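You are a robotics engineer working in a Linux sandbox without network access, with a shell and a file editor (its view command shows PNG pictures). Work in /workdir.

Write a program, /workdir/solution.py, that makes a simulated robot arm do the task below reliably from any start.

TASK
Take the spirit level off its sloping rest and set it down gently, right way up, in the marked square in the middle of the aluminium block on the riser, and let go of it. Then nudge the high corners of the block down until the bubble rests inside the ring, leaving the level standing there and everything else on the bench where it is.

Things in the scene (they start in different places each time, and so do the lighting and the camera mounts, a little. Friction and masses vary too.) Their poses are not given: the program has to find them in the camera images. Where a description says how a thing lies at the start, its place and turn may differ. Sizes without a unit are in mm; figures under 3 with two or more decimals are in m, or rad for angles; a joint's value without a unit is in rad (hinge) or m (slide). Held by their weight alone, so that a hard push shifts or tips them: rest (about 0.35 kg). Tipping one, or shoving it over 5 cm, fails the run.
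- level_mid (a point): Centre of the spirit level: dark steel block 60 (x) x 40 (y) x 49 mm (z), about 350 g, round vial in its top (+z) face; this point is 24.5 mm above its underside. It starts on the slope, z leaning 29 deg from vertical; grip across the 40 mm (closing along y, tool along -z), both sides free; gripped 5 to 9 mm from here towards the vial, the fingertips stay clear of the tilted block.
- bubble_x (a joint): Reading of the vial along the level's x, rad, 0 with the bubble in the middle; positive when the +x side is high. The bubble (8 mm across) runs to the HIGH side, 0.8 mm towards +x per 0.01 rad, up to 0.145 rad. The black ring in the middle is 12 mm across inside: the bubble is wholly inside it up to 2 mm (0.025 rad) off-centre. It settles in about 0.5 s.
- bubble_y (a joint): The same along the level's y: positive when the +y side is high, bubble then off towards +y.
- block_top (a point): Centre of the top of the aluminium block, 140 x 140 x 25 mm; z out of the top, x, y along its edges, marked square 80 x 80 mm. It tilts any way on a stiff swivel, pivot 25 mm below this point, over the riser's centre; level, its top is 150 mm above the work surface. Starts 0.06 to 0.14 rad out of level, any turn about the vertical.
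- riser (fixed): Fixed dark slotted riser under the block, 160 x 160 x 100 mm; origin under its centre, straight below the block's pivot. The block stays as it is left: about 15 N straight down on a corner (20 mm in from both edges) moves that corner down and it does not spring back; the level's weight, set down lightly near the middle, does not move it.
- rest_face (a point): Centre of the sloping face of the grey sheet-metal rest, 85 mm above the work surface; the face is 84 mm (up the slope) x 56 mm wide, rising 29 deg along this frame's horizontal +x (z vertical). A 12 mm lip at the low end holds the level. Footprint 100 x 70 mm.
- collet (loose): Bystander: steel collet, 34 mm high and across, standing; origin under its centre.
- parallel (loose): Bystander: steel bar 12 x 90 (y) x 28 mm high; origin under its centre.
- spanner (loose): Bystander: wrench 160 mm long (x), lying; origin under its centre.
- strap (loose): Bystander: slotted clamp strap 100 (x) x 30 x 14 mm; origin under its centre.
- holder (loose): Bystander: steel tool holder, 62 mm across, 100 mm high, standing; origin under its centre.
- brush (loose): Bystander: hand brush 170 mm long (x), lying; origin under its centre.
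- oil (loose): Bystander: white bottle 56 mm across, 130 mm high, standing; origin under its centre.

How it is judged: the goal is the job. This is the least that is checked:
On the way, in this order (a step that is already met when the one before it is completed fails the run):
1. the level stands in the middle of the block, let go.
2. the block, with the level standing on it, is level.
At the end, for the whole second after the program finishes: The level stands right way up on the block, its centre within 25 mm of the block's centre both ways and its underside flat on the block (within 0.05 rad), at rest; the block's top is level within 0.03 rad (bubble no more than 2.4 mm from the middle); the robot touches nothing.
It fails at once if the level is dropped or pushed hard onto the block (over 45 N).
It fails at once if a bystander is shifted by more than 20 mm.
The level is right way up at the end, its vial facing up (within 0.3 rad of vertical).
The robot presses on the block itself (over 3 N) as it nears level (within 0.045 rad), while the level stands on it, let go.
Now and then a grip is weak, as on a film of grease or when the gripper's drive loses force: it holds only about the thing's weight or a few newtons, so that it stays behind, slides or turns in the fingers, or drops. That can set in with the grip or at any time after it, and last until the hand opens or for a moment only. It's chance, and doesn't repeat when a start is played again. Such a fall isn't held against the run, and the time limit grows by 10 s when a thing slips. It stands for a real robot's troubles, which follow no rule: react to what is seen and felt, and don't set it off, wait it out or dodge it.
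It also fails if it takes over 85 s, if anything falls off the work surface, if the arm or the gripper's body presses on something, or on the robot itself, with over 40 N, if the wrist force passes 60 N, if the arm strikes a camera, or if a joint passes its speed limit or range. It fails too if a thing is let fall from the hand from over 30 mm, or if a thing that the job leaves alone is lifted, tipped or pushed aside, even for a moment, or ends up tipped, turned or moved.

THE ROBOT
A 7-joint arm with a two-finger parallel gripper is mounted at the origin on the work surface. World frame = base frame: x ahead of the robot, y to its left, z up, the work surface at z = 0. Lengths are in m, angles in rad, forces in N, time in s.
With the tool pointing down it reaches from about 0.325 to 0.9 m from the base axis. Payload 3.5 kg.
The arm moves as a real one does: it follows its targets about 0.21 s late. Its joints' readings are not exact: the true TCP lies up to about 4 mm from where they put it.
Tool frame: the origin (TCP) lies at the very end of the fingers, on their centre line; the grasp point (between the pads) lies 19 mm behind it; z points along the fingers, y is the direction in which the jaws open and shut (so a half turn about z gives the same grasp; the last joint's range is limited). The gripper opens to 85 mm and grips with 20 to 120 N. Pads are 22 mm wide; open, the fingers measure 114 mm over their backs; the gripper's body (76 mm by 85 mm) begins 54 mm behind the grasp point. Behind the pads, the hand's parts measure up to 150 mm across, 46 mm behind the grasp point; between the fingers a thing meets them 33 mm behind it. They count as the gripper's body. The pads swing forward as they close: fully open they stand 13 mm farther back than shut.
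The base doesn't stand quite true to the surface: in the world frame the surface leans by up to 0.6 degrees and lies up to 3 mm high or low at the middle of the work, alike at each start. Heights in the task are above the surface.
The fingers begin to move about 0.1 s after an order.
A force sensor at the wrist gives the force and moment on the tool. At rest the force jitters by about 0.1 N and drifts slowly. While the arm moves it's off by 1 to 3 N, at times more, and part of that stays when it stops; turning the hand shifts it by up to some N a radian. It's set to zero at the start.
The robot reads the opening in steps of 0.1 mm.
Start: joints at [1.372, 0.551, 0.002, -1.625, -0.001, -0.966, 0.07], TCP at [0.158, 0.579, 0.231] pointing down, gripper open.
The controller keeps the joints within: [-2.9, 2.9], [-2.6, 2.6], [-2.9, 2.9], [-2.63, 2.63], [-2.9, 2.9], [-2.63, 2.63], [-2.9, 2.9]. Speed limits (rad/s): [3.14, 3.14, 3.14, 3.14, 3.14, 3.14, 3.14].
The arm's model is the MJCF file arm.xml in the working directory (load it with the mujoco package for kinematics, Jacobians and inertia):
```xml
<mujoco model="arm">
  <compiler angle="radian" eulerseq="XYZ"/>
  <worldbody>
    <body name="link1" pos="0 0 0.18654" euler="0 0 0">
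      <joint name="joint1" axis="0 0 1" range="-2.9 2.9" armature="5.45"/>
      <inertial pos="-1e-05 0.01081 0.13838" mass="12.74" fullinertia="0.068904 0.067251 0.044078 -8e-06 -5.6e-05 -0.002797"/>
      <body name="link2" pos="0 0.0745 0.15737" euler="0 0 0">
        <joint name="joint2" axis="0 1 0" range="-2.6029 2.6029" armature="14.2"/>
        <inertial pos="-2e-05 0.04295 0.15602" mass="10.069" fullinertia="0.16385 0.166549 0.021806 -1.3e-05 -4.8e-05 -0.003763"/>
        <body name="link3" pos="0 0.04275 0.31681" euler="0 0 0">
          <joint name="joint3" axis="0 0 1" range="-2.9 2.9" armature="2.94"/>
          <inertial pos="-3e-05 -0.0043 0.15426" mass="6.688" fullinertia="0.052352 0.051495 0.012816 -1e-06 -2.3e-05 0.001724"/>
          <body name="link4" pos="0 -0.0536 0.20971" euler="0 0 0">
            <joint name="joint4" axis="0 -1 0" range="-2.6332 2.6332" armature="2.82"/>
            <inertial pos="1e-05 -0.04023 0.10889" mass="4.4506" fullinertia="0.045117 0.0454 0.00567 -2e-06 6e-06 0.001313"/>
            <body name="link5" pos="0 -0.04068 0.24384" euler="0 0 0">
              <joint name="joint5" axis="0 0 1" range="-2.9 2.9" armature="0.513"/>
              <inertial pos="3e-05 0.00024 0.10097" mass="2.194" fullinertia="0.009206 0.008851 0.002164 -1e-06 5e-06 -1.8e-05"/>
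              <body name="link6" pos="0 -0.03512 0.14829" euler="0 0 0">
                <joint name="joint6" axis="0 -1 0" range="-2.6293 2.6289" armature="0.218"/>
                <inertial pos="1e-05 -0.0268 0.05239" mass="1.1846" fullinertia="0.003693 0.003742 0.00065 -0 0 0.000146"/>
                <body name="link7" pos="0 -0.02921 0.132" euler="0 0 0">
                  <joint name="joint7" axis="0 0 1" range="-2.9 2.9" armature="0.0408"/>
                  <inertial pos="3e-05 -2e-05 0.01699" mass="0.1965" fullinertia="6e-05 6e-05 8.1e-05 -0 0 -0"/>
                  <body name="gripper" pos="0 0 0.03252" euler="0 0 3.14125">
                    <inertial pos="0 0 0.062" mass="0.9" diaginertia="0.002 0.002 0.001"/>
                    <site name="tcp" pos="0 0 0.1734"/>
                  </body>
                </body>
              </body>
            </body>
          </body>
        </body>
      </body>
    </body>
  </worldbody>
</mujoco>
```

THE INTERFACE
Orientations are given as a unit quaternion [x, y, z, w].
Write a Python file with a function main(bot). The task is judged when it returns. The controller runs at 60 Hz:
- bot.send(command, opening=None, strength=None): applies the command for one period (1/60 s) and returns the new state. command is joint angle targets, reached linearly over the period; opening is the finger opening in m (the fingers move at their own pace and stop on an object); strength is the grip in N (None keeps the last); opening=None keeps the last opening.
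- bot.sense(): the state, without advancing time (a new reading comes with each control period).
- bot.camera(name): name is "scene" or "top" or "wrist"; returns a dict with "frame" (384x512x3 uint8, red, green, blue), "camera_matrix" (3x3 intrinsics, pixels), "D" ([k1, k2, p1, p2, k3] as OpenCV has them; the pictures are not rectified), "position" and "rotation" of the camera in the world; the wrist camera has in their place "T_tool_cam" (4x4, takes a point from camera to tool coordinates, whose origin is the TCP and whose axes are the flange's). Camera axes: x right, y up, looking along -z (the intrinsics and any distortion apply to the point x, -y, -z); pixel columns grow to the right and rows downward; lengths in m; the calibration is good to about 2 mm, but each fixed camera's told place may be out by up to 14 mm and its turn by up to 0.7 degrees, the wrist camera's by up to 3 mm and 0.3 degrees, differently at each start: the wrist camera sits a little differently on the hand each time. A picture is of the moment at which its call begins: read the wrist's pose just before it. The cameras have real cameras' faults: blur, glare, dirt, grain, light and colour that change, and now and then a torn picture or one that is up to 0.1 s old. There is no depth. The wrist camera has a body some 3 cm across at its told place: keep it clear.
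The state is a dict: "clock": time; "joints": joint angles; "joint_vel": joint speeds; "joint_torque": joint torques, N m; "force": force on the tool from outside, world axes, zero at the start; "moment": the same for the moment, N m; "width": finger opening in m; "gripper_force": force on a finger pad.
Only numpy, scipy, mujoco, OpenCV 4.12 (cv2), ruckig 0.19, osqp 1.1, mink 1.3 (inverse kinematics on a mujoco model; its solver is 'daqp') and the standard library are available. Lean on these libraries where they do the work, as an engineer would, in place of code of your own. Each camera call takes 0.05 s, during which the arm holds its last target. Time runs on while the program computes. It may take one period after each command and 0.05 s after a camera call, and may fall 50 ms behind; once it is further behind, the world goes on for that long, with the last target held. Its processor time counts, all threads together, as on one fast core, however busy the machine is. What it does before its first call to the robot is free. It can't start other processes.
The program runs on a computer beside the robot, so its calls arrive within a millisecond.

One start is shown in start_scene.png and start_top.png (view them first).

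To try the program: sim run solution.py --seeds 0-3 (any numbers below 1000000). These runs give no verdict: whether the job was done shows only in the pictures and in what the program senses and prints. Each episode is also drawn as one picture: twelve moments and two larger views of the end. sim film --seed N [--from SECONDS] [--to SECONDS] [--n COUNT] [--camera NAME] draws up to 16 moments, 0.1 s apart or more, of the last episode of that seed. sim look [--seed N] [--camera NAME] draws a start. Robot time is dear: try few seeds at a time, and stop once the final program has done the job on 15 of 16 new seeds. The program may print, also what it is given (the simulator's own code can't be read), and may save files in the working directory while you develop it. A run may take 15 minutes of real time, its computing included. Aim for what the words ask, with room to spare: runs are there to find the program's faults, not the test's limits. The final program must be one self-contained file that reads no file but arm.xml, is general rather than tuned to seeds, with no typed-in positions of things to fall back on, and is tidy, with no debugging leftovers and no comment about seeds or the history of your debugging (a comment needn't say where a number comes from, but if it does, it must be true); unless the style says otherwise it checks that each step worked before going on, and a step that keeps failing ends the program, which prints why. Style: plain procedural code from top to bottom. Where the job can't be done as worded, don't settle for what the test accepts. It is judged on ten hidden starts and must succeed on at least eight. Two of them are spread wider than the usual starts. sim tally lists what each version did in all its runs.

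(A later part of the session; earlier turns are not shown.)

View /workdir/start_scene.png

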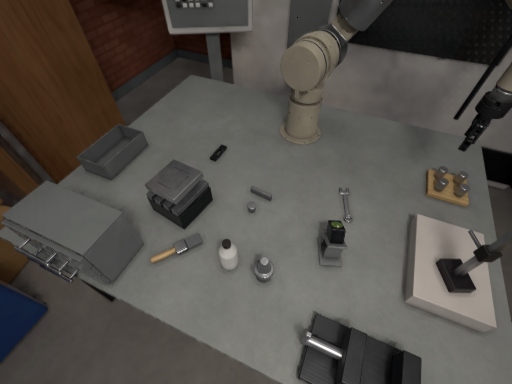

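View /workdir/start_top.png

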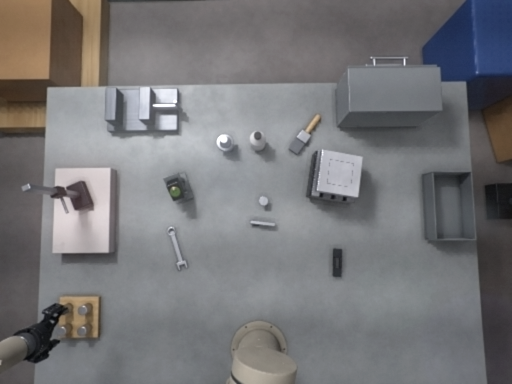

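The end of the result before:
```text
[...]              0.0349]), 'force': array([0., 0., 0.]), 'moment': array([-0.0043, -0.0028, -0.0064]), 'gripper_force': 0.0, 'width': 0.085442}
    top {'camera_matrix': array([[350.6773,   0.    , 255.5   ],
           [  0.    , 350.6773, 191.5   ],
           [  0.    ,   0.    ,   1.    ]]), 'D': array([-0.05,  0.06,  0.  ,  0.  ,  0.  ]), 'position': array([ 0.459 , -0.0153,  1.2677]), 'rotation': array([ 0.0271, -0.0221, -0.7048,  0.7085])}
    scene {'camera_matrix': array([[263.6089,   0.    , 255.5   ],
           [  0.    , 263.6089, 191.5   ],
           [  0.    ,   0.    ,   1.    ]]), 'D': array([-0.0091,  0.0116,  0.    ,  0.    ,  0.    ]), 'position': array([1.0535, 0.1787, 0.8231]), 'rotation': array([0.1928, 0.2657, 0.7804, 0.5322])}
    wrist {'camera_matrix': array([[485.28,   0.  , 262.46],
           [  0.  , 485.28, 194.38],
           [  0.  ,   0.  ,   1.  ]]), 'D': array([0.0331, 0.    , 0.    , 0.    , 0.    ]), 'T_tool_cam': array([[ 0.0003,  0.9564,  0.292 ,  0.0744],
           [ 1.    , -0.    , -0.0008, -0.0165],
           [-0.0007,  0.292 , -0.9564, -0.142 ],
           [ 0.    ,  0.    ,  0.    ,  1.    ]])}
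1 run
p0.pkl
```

```bash
cd /workdir; mkdir -p L; for s in $(seq 0 39); do for c in top scene; do p=$(sim look --seed $s --camera $c | awk '{print $2}'); cp $p L/${c}_$s.png; done; done; ls L | wc -l; sim tally
python -c "
import cv2,numpy as np
I=[cv2.resize(cv2.imread(f'L/top_{i}.png')[90:290,120:400],None,fx=1.7,fy=1.7,interpolation=cv2.INTER_CUBIC) for i in range(40)]
for k in (0,1): cv2.imwrite(f'm{k}.png',np.vstack([np.hstack(I[i:i+4]) for i in range(20*k,20*k+20,4)]))"
```

View /workdir/m0.png

View /workdir/m1.png

```text
80
version 1, probe0.py: 1 runs, on seeds 0; peak wrist force 0 N, highest fall 0 mm, largest shift of a thing to be left alone 0 mm
The program as it stands hasn't run.
```

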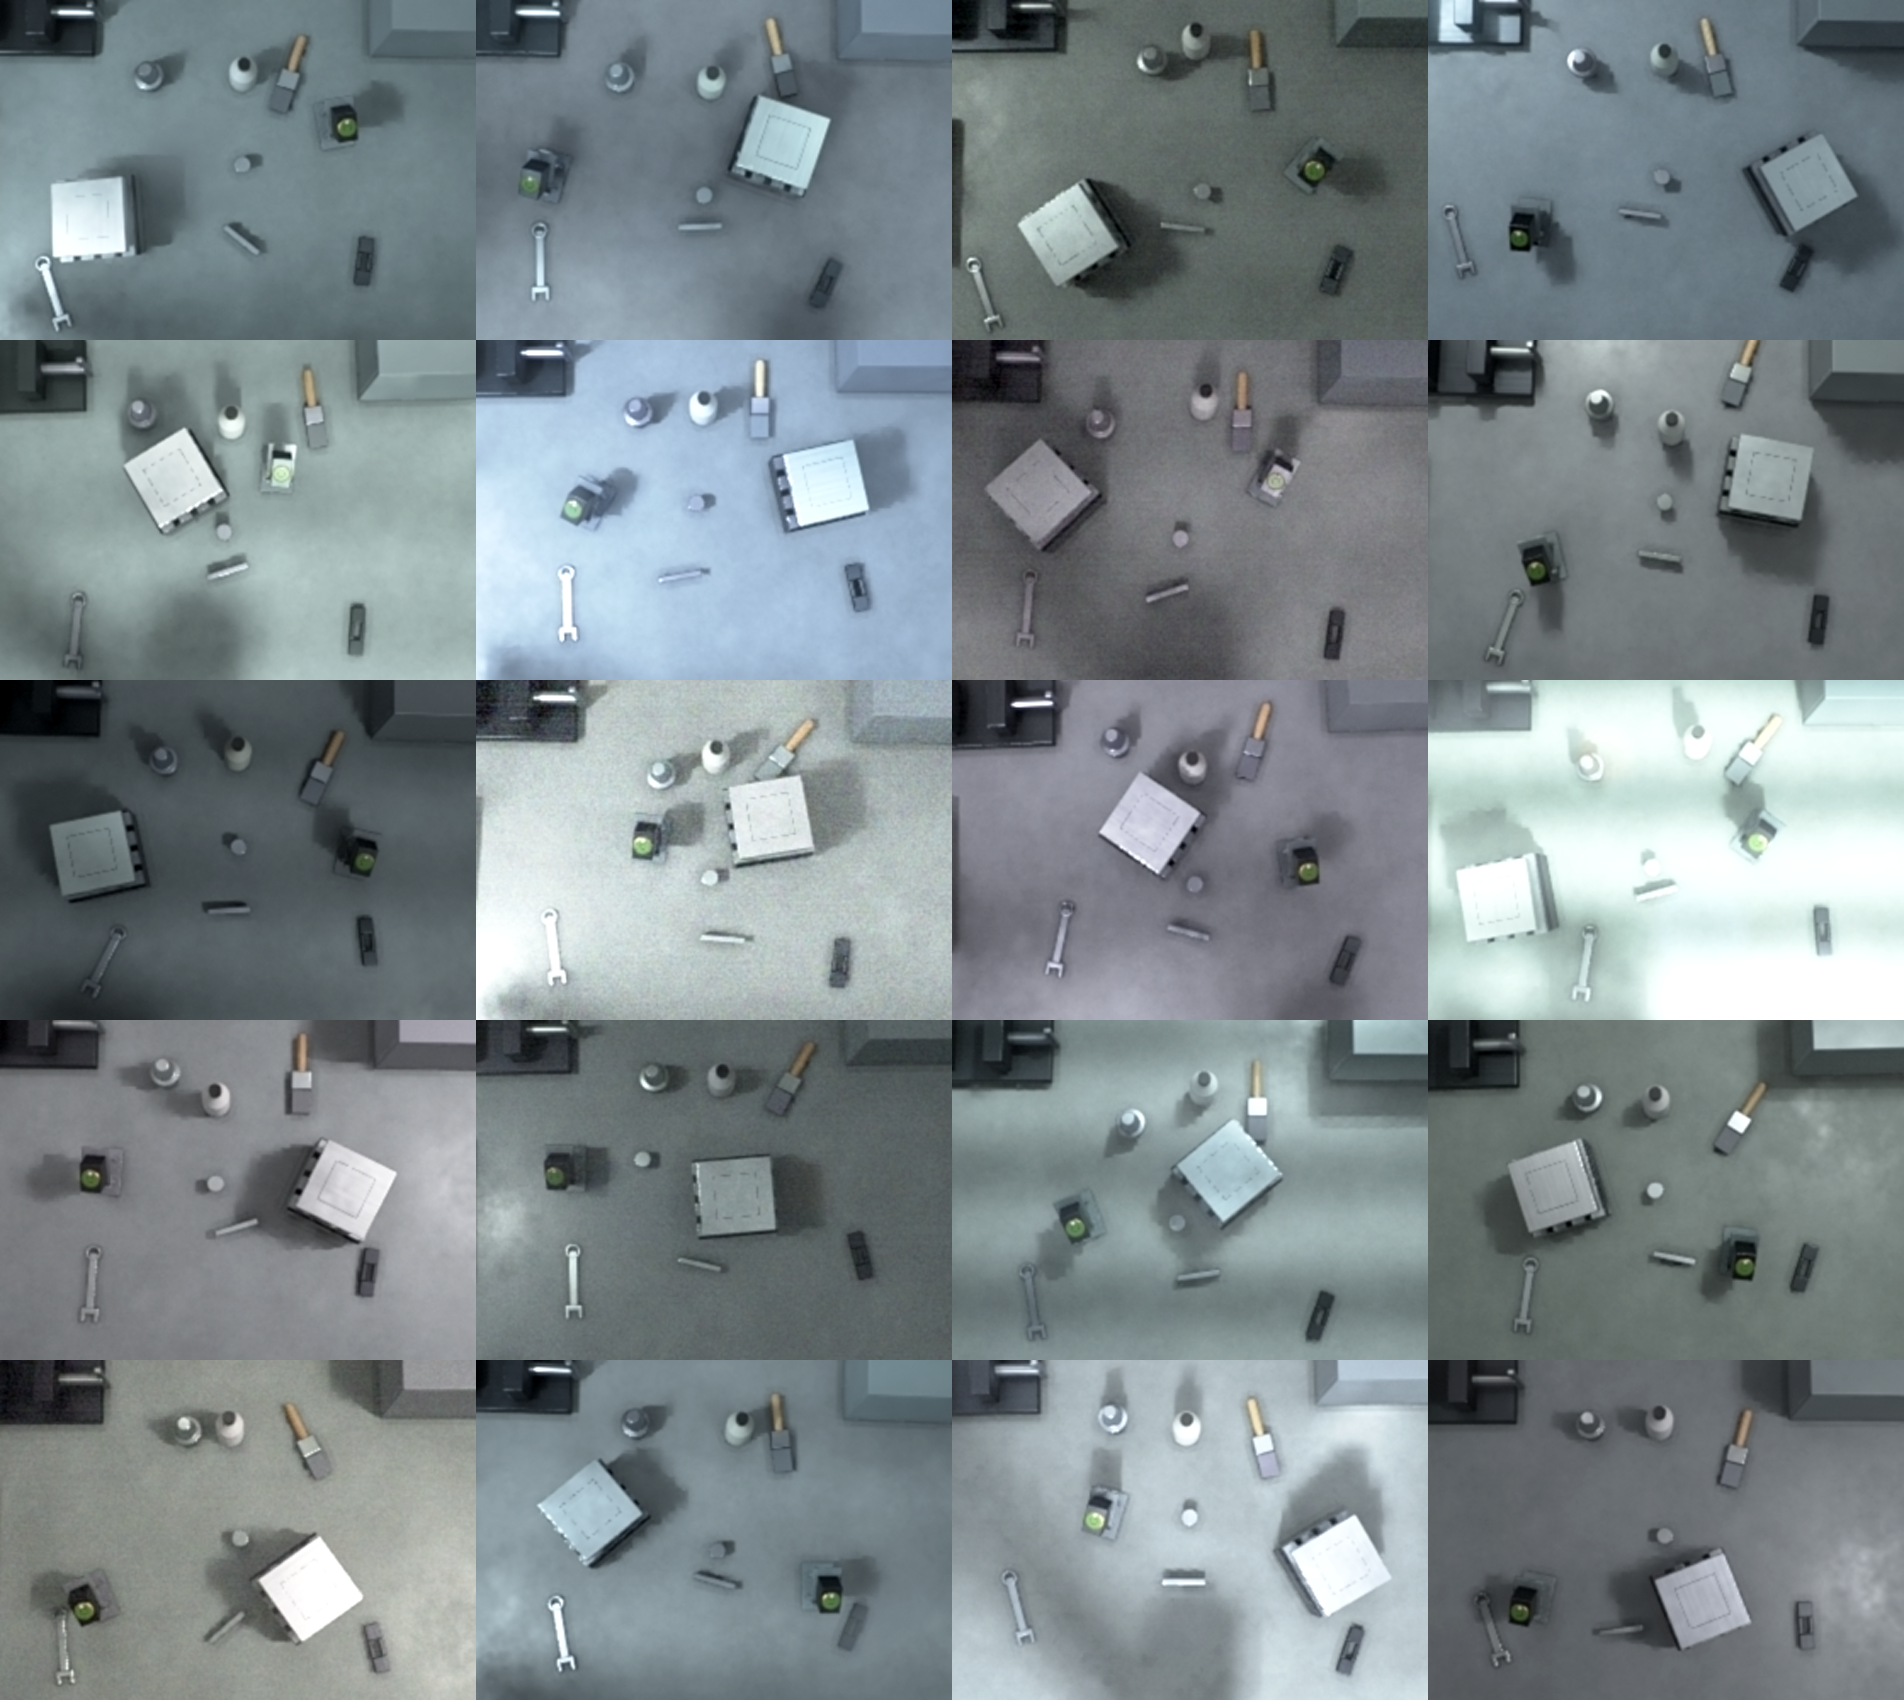

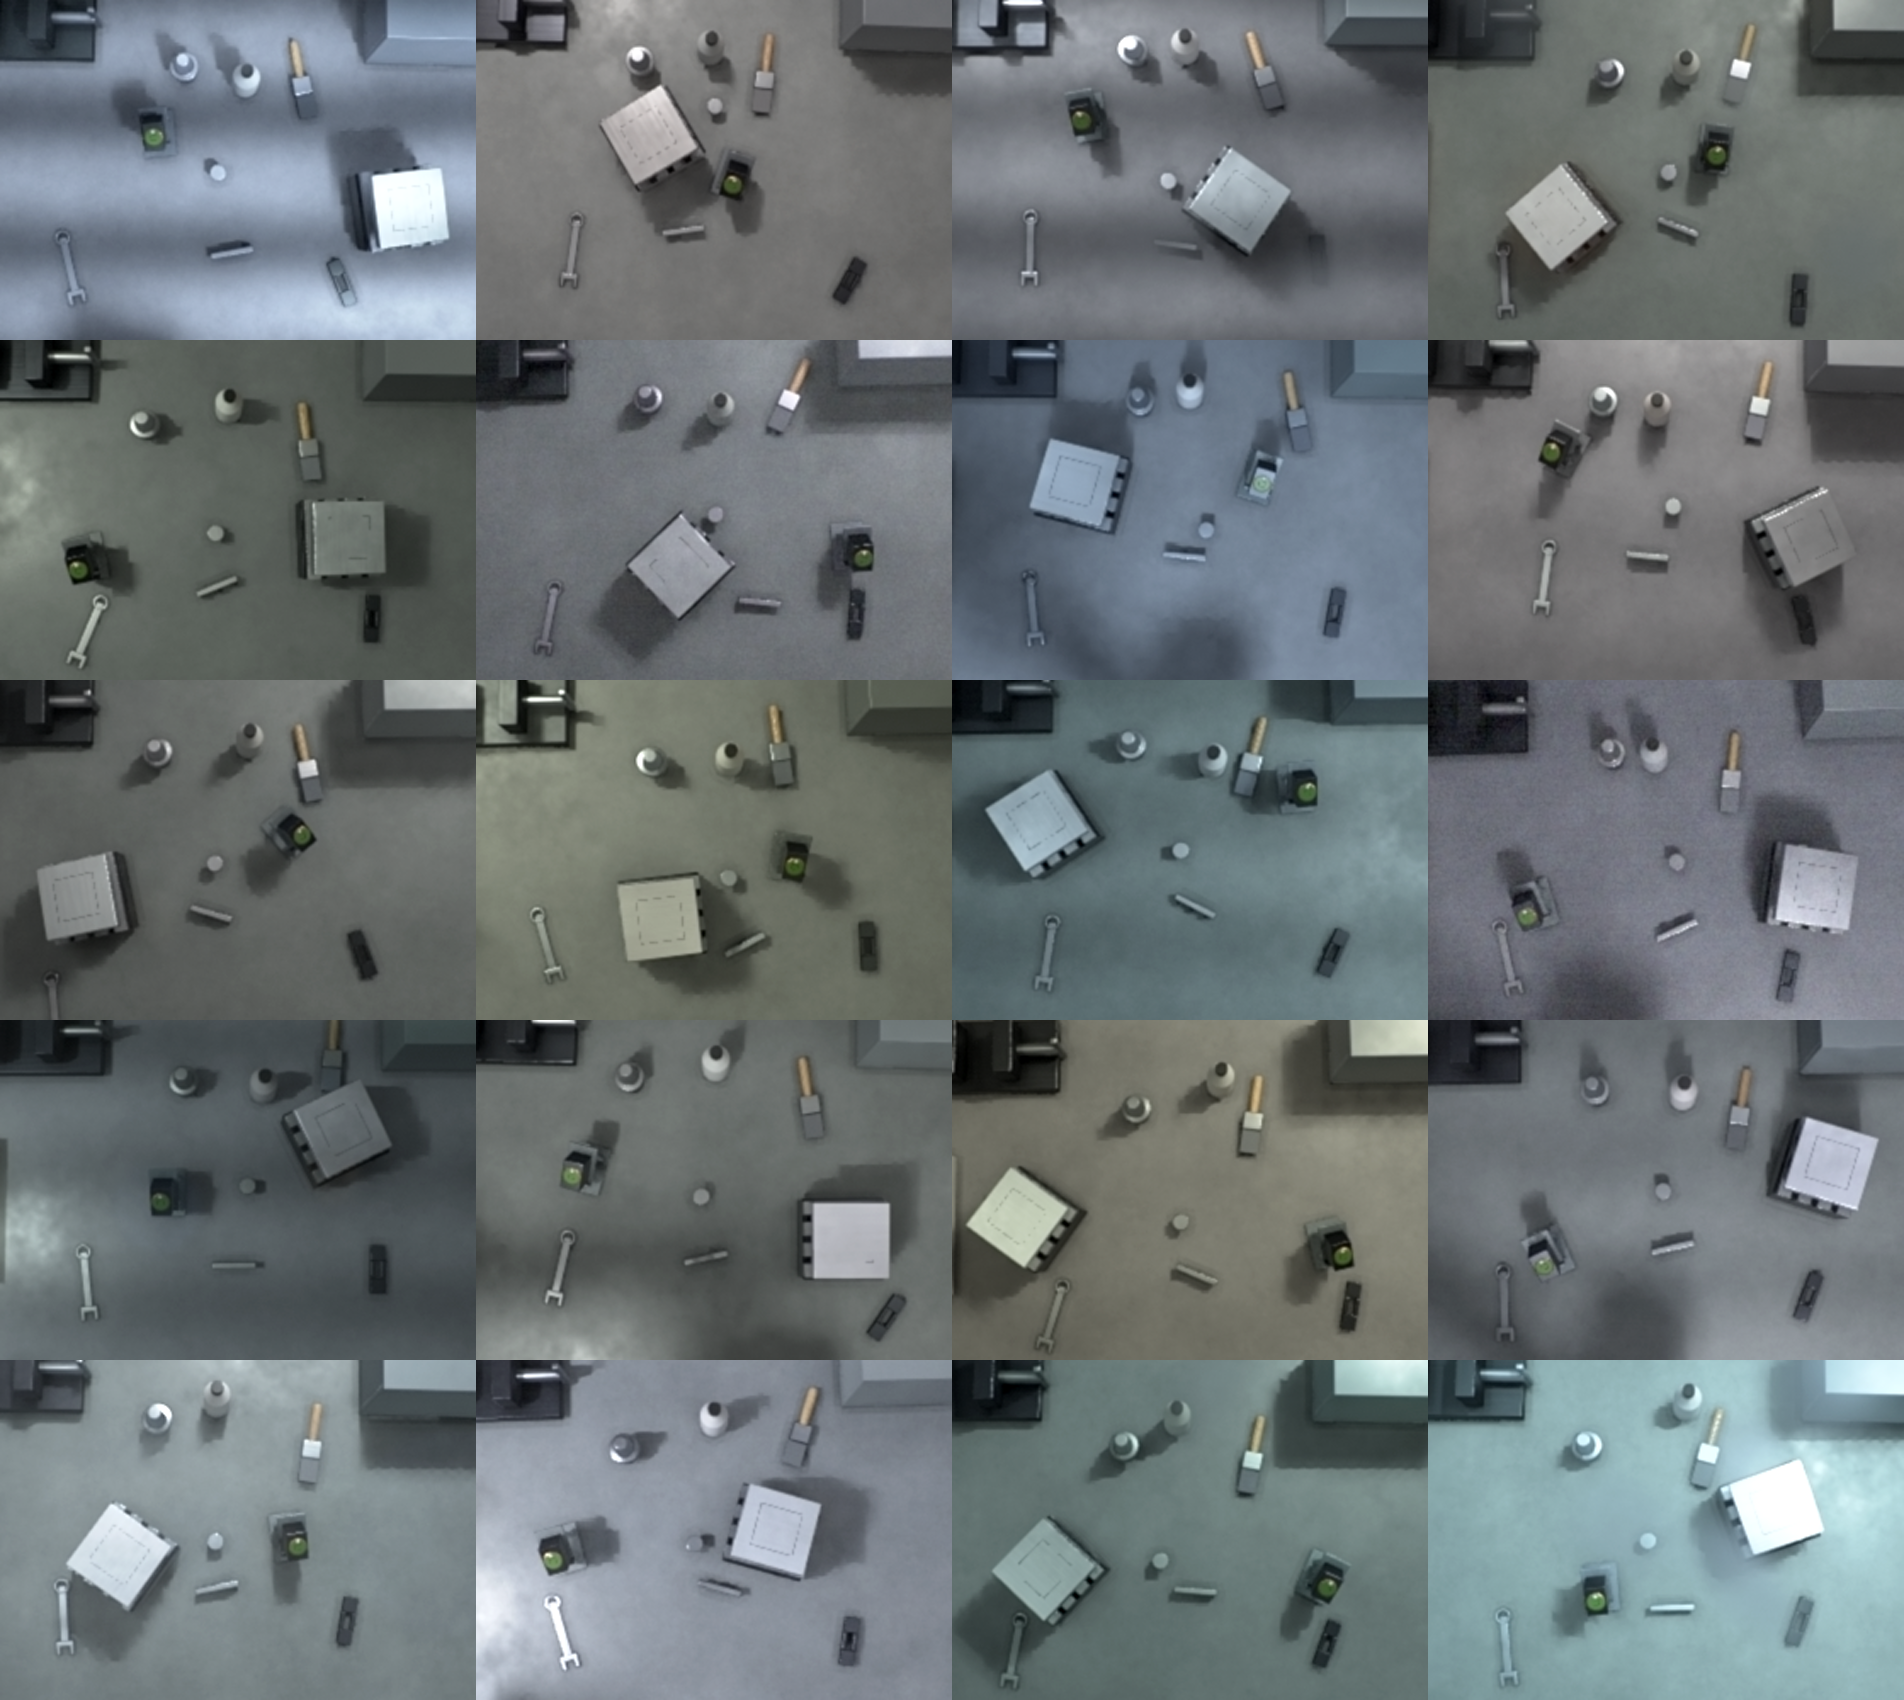

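```bash
cd /workdir; cat > base.py <<'E'
import cv2
import mujoco
import numpy as np
from scipy.optimize import least_squares
from scipy.spatial.transform import Rotation

cv2.setNumThreads(1)
DT = 1 / 60
UP = np.array([0.0, 0.0, 1.0])
MODEL = mujoco.MjModel.from_xml_path("arm.xml")
DATA = mujoco.MjData(MODEL)
JOINT_LIMIT = np.array([2.9, 2.6, 2.9, 2.63, 2.9, 2.63, 2.9]) - 0.08

def pose(R=np.eye(3), p=(0, 0, 0)):
    T = np.eye(4)
    T[:3, :3], T[:3, 3] = R, p
    return T
def turn(x=0.0, y=0.0, z=0.0):
    return cv2.Rodrigues(np.array([x, y, z], float))[0]
def rotvec(R):
    return Rotation.from_matrix(R).as_rotvec()
def apply(T, pts):
    return np.asarray(pts) @ T[:3, :3].T + T[:3, 3]
def forward(q):
    DATA.qpos[:] = q
    mujoco.mj_kinematics(MODEL, DATA)
    return pose(DATA.site_xmat[0].reshape(3, 3), DATA.site_xpos[0])
def inverse(T, q):
    q = q.copy(); J = np.zeros((6, 7))
    W = np.array([1,1,.15,1,1,1,1])
    for _ in range(30):
        N = forward(q)
        e = np.r_[T[:3, 3] - N[:3, 3], rotvec(T[:3, :3] @ N[:3, :3].T)]
        if np.abs(e).max() < 1e-6: break
        mujoco.mj_comPos(MODEL, DATA)
        mujoco.mj_jacSite(MODEL, DATA, J[:3], J[3:], 0)
        q += W*(J.T @ np.linalg.solve((J*W) @ J.T + 1e-5*np.eye(6), e))
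    return q
def project(view, pts):
    c = (np.asarray(pts) - view["T"][:3, 3]) @ view["T"][:3, :3]
    xy = c[..., :2] / np.maximum(c[..., 2:], 1e-3)
    r2 = (xy ** 2).sum(-1, keepdims=True)
    k1, k2, _, _, k3 = view["D"]
    K = view["K"]
    return xy * (1 + r2 * (k1 + r2 * (k2 + r2 * k3))) * [K[0, 0], K[1, 1]] + K[:2, 2]
def sample(img, px):
    return cv2.remap(img, px.astype(np.float32), None, cv2.INTER_LINEAR, borderMode=cv2.BORDER_REPLICATE)
def mkview(c, tool=None):
    T = tool @ c["T_tool_cam"] if "T_tool_cam" in c else pose(Rotation.from_quat(c["rotation"]).as_matrix(), c["position"])
    return dict(rgb=c["frame"], K=c["camera_matrix"], D=c["D"], T=T @ np.diag([1., -1, -1, 1]), tool=tool)
CELL=.003
def plan_view(view, z):
    x, y = np.meshgrid(np.arange(.2, .92, CELL), np.arange(-.56, .56, CELL), indexing="ij")
    grid = np.stack([x, y, np.full_like(x, z)], -1)
    return sample(view["rgb"].astype(np.float32), project(view, grid)), grid
def peaks(score, n, r):
    score=score.copy(); out=[]
    for _ in range(n):
        i,j=np.unravel_index(score.argmax(),score.shape); out.append((i,j,float(score[i,j])))
        cv2.circle(score,(int(j),int(i)),r,-1e9,-1)
    return out
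def block_candidates(view):
    img, grid = plan_view(view, .15)
    g = cv2.GaussianBlur(np.log(img.mean(2) + 10), (0, 0), 1.0)
    gx, gy = np.gradient(g)
    mag = np.hypot(gx, gy) + .02
    gx, gy = gx/mag, gy/mag
    e = np.hypot(gx,gy)
    clutter = cv2.blur(e,(29,29))
    yaws = np.arange(0, np.pi/2, np.pi/45); S=[]
    for yaw in yaws:
        sides=[]
        for k in range(2):
            n = np.array([np.cos(yaw+k*np.pi/2), np.sin(yaw+k*np.pi/2)]); t=np.array([-n[1],n[0]])
            a = -(gx*n[0]+gy*n[1]).astype(np.float32); b=np.abs(gx*t[0]+gy*t[1]).astype(np.float32)
            for sg in (1,-1):
                P = np.pad(np.maximum(sg*a,-.3*sg*a)-.5*b, 36); acc=0
                for u in np.linspace(-.06,.06,12):
                    i,j = np.rint((sg*.07*n+u*t)/CELL).astype(int)+36
                    acc=acc+P[i:i+g.shape[0], j:j+g.shape[1]]
                sides.append(acc/12)
        S.append(np.mean(sides,0)+.5*np.min(sides,0)-clutter)
    S=np.array(S)
    return [(grid[i,j], yaws[S[:,i,j].argmax()], s) for i,j,s in peaks(S.max(0),3,25)]
def greenness(img):
    img=img.astype(np.float32)
    img=img*(np.median(img)/np.median(img.reshape(-1,3),axis=0)).astype(np.float32)
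    r,g,b=cv2.split(img)
    return np.minimum(g-b, 3*(g-r)+.5*(g-b))
def vial_candidates(view,z=.125):
    img, grid = plan_view(view, z)
    img=cv2.GaussianBlur(img,(0,0),2.)
    s=greenness(img)
    s=s-np.maximum(cv2.blur(s,(31,31)),0)
    return [(grid[i,j], v) for i,j,v in peaks(s,3,15)]
E
cat > t1.py <<'E'
from base import *
import pickle,time
np.set_printoptions(precision=3,suppress=True)
o=pickle.load(open('d/p0.pkl','rb'));I=[]
for s in range(40):
    v=mkview(o['top']); im=cv2.imread(f'L/top_{s}.png'); v['rgb']=im[...,::-1].copy()
    t=time.time();b=block_candidates(v); c=vial_candidates(v)
    print(s,b[0][0],np.array([x[2] for x in b]),c[0][0],np.array([x[1] for x in c]),round(time.time()-t,2))
    P=project(v,apply(pose(turn(z=b[0][1]),b[0][0]),np.array([[1,1,0],[1,-1,0],[-1,-1,0],[-1,1,0]])*.07))
    cv2.polylines(im,[np.rint(P).astype(np.int32)],True,(0,0,255));cv2.circle(im,tuple(project(v,c[0][0]).astype(int).tolist()),12,(0,0,255))
    I.append(im[90:290,120:400])
cv2.imwrite('m.png',np.vstack([np.hstack(I[i:i+5]) for i in range(0,40,5)]))
print(forward([1.372, 0.551, 0.002, -1.625, -0.001, -0.966, 0.07]))
E
python t1.py
```

View /workdir/m.png

```text
0 [0.455 0.262 0.15 ] [0.877 0.286 0.238] [ 0.626 -0.23   0.125] [37.633  3.737  3.551] 0.11
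1 [ 0.599 -0.149  0.15 ] [0.993 0.276 0.178] [0.515 0.337 0.125] [34.66  10.93   7.422] 0.09
2 [0.422 0.211 0.15 ] [0.895 0.255 0.161] [ 0.545 -0.257  0.125] [34.348  2.955  2.929] 0.08
3 [ 0.521 -0.29   0.15 ] [0.951 0.209 0.125] [0.41  0.259 0.125] [32.601 10.456  6.134] 0.08
4 [0.605 0.103 0.15 ] [1.001 0.249 0.233] [ 0.611 -0.101  0.125] [24.545  3.328  3.243] 0.09
5 [ 0.596 -0.233  0.15 ] [1.06  0.224 0.2  ] [0.545 0.253 0.125] [43.728 12.366  6.963] 0.08
6 [0.578 0.268 0.15 ] [0.94  0.141 0.128] [ 0.602 -0.185  0.125] [23.428  4.632  4.354] 0.08
7 [ 0.608 -0.218  0.15 ] [0.874 0.318 0.205] [0.425 0.226 0.125] [31.818  5.834  4.46 ] 0.08
8 [0.536 0.256 0.15 ] [0.93  0.243 0.213] [ 0.521 -0.263  0.125] [27.836  2.942  2.726] 0.08
9 [ 0.605 -0.128  0.15 ] [0.907 0.268 0.188] [0.551 0.118 0.125] [49.027  8.878  6.301] 0.08
10 [0.593 0.058 0.15 ] [1.014 0.339 0.2  ] [ 0.503 -0.248  0.125] [40.518  6.711  6.332] 0.08
11 [0.449 0.301 0.15 ] [0.686 0.345 0.24 ] [ 0.56  -0.194  0.125] [47.499  7.343  5.314] 0.08
12 [ 0.545 -0.224  0.15 ] [0.899 0.294 0.287] [0.563 0.265 0.125] [39.222  1.151  1.102] 0.08
13 [ 0.533 -0.062  0.15 ] [0.859 0.229 0.109] [0.569 0.286 0.125] [26.974  2.819  2.744] 0.08
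14 [ 0.581 -0.095  0.15 ] [0.953 0.211 0.159] [0.47  0.199 0.125] [34.695  1.64   1.539] 0.08
15 [0.548 0.196 0.15 ] [0.849 0.322 0.198] [ 0.398 -0.17   0.125] [32.589  2.312  2.06 ] 0.08
16 [ 0.434 -0.158  0.15 ] [1.22  0.288 0.283] [0.386 0.271 0.125] [40.983  3.71   3.18 ] 0.09
17 [0.581 0.214 0.15 ] [0.779 0.233 0.213] [ 0.41  -0.242  0.125] [39.637  3.756  1.137] 0.08
18 [ 0.479 -0.302  0.15 ] [1.008 0.326 0.221] [0.56  0.163 0.125] [54.879  2.341  1.947] 0.09
19 [ 0.41  -0.089  0.15 ] [0.936 0.299 0.261] [0.383 0.259 0.125] [29.217  1.999  1.874] 0.09
20 [ 0.473 -0.344  0.15 ] [0.932 0.176 0.17 ] [0.605 0.142 0.125] [42.915  8.789  5.663] 0.08
21 [0.611 0.103 0.15 ] [0.921 0.272 0.204] [ 0.515 -0.056  0.125] [33.21   1.056  0.936] 0.09
22 [ 0.488 -0.113  0.15 ] [0.793 0.283 0.149] [0.638 0.19  0.125] [31.65   1.707  1.682] 0.08
23 [0.455 0.184 0.15 ] [1.066 0.371 0.138] [ 0.572 -0.116  0.125] [32.11   1.168  0.801] 0.08
24 [ 0.491 -0.23   0.15 ] [0.906 0.3   0.221] [0.428 0.286 0.125] [32.623  4.66   3.146] 0.08
25 [0.437 0.046 0.15 ] [0.927 0.297 0.133] [ 0.455 -0.308  0.125] [29.431  2.655  2.516] 0.08
26 [0.596 0.199 0.15 ] [0.954 0.313 0.243] [ 0.596 -0.158  0.125] [27.225  3.676  3.648] 0.08
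27 [ 0.497 -0.287  0.15 ] [0.596 0.33  0.266] [0.656 0.202 0.125] [36.536  8.955  4.631] 0.09
28 [0.452 0.283 0.15 ] [0.898 0.316 0.209] [ 0.575 -0.146  0.125] [28.921  0.94   0.823] 0.08
29 [0.413 0.082 0.15 ] [1.028 0.253 0.143] [ 0.512 -0.176  0.125] [32.12   8.387  4.557] 0.08
30 [0.602 0.271 0.15 ] [0.969 0.252 0.25 ] [ 0.656 -0.248  0.125] [38.678  2.4    2.393] 0.08
31 [ 0.476 -0.305  0.15 ] [0.82  0.211 0.168] [0.416 0.244 0.125] [39.063  7.558  6.475] 0.08
32 [ 0.662 -0.218  0.15 ] [0.921 0.189 0.125] [0.521 0.13  0.125] [21.723  3.287  3.183] 0.08
33 [ 0.449 -0.278  0.15 ] [1.195 0.22  0.172] [0.569 0.256 0.125] [35.479  1.037  0.832] 0.08
34 [0.491 0.307 0.15 ] [1.056 0.377 0.162] [ 0.419 -0.314  0.125] [33.314  4.742  4.618] 0.08
35 [ 0.596 -0.335  0.15 ] [1.007 0.225 0.191] [0.395 0.211 0.125] [33.197  1.648  1.643] 0.08
36 [0.494 0.202 0.15 ] [0.962 0.303 0.179] [ 0.512 -0.134  0.125] [31.682  1.096  1.075] 0.08
37 [ 0.545 -0.137  0.15 ] [1.025 0.224 0.219] [0.482 0.289 0.125] [45.616  1.327  1.307] 0.08
38 [0.47  0.256 0.15 ] [0.98  0.269 0.147] [ 0.434 -0.281  0.125] [31.457  1.854  1.714] 0.09
39 [ 0.587 -0.23   0.15 ] [1.084 0.296 0.295] [0.407 0.112 0.125] [43.984  1.751  1.672] 0.08
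[[ 0.263  0.965 -0.     0.158]
 [ 0.965 -0.263 -0.     0.579]
 [-0.    -0.    -1.     0.231]
 [ 0.     0.     0.     1.   ]]
```

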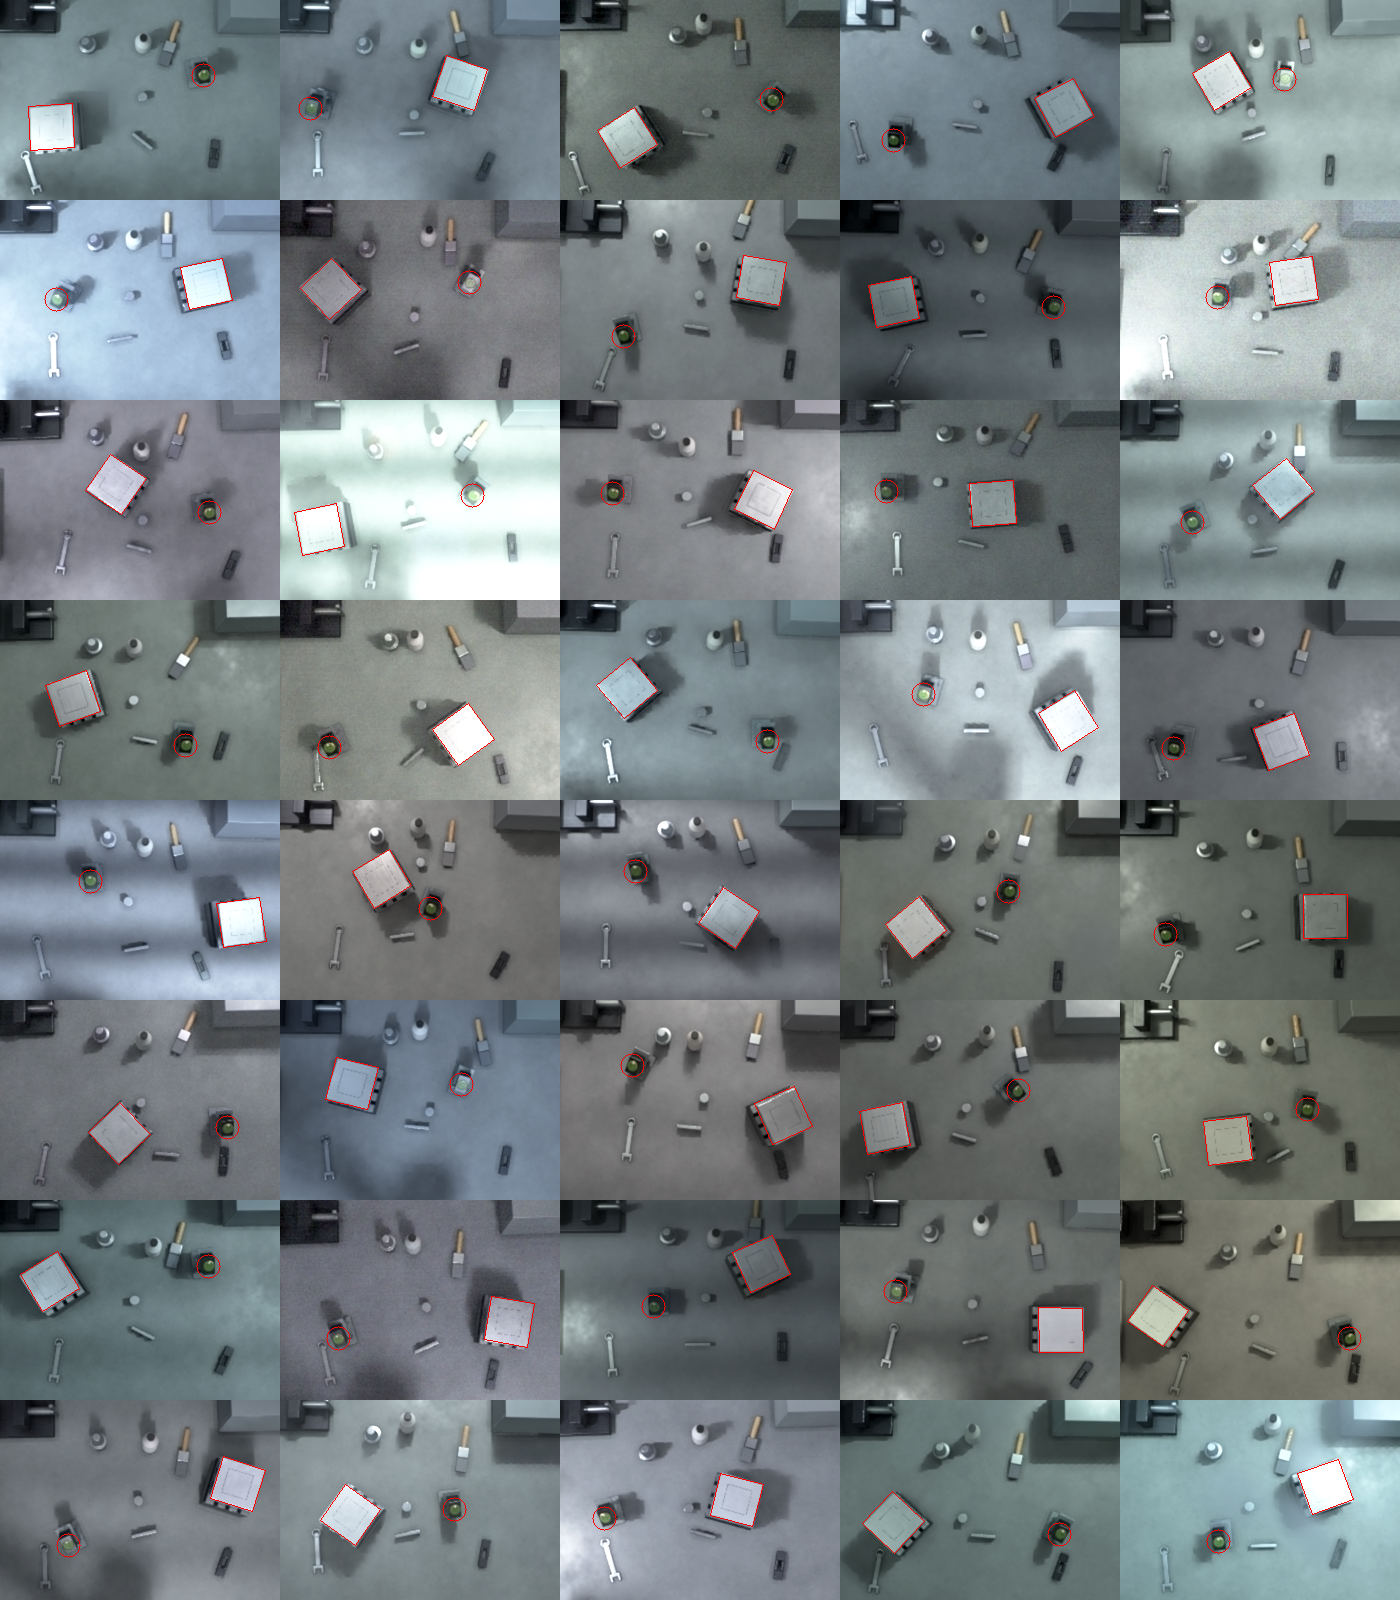

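```bash
cd /workdir; cat > mot.py <<'E'
Q=None
def move(bot,T,v=.35,w=1.2):
    global Q
    A=forward(Q); r=rotvec(T[:3,:3]@A[:3,:3].T); d=T[:3,3]-A[:3,3]
    t=max(np.linalg.norm(d)/v*1.5,np.linalg.norm(r)/w*1.5,.6); n=int(t/DT)
    for i in range(1,n+1):
        s=i/n; s=s**3*(10-15*s+6*s*s)
        Q=inverse(pose(turn(*(r*s))@A[:3,:3],A[:3,3]+s*d),Q); LOG.append((Q,bot.send(Q)))
def wait(bot,t,**k):
    for _ in range(int(t/DT)): LOG.append((Q,bot.send(Q,**k)))
LOG=[]
def down(yaw): return turn(z=yaw)@np.diag([1.,-1,-1])
def aim(p,R,dist,Tc):
    return pose(R,p-R@apply(Tc,[0,.02,-dist]))
def snap(bot):
    wait(bot,.55); T=forward(bot.sense()['joints']); return mkview(bot.camera('wrist'),T)
E
cat base.py mot.py > probe1.py; cat >> probe1.py <<'E'
import pickle
def main(bot):
    global Q
    Q=bot.sense()['joints'].copy()
    top=mkview(bot.camera('top')); Tc=bot.camera('wrist')['T_tool_cam']
    b=block_candidates(top)[0]; c=vial_candidates(top)[0]
    o=dict(top=top,scene=mkview(bot.camera('scene')),b=b,c=c,B=[],L=[],Tc=Tc)
    a=np.arctan2(b[0][1],b[0][0])
    T=forward(Q);T[2,3]+=.07;move(bot,T)
    for R in (down(a)@turn(y=-.1),down(a)@turn(y=.6)):
        move(bot,aim(b[0],R,.33,Tc)); o['B'].append(snap(bot))
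    a=np.arctan2(c[0][1],c[0][0])
    for R,d in ((down(a),.3),(down(a)@turn(y=.5),.24),(down(a)@turn(y=.5)@turn(x=.3),.24)):
        move(bot,aim(c[0],R,d,Tc)); o['L'].append(snap(bot)); print(Q.round(2))
    o['log']=LOG
    n='d/p1_%d.pkl'%(b[0][1]*1000); print(n); pickle.dump(o,open(n,'wb'))
E
sim run probe1.py --seeds 4,11,27,32
python -c "
import cv2,numpy as np,pickle,glob
O=[pickle.load(open(f,'rb')) for f in sorted(glob.glob('d/p1_*'))]
cv2.imwrite('m.png',np.hstack([np.vstack([v['rgb'][...,::-1] for v in o['B']+o['L']]) for o in O]))"
```

View /workdir/m.png

```text
seed 4: ran (11.07 s, 0.08 s of it while the program computed)
  peaks (forces smoothed over 0.04 s; joint_speed as a share of its limit): {'wrist_N': 2.13, 'joint_speed': 0.84}
  printed:
    [-0.07  0.56 -0.11 -1.49  0.07 -1.09 -0.01]
    [-0.05  0.41 -0.1  -2.18  0.22 -0.06 -0.16]
    [-0.76  0.4   0.37 -2.12  0.87 -0.37 -1.12]
    d/p1_94.pkl
seed 11: ran (10.82 s, 0.05 s of it while the program computed)
  peaks (forces smoothed over 0.04 s; joint_speed as a share of its limit): {'wrist_N': 2.1, 'joint_speed': 0.88}
  printed:
    [-0.11  0.49 -0.25 -1.65  0.14 -1.02 -0.08]
    [-0.19  0.32 -0.1  -2.3   0.5  -0.02 -0.45]
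    [-0.94  0.33  0.3  -2.25  1.07 -0.41 -1.39]
    d/p1_322.pkl
seed 27: ran (13.42 s, 0.05 s of it while the program computed)
  peaks (forces smoothed over 0.04 s; joint_speed as a share of its limit): {'wrist_N': 2.07, 'joint_speed': 0.81}
  printed:
    [ 0.43  0.66 -0.12 -1.31  0.08 -1.17 -0.02]
    [ 0.47  0.49 -0.12 -2.03  0.26 -0.13 -0.2 ]
    [-0.08  0.48  0.2  -1.95  0.84 -0.44 -1.05]
    d/p1_-280.pkl
seed 32: stopped at 10.42 s: joint 5 passed its speed limit (10.42 s, 0.07 s of it while the program computed)
  peaks (forces smoothed over 0.04 s; joint_speed as a share of its limit): {'wrist_N': 2.11, 'joint_speed': 1.13}
  printed:
    [ 0.46  0.44 -0.12 -1.71  0.06 -1.   -0.01]
    [ 0.47  0.31 -0.09 -2.37  0.19  0.04 -0.12]
seed 4 drawn, picture: /workdir/pics/film_5_4.png
seed 11 drawn, picture: /workdir/pics/film_5_11.png
seed 27 drawn, picture: /workdir/pics/film_5_27.png
seed 32 drawn, picture: /workdir/pics/film_5_32.png
4 run
```

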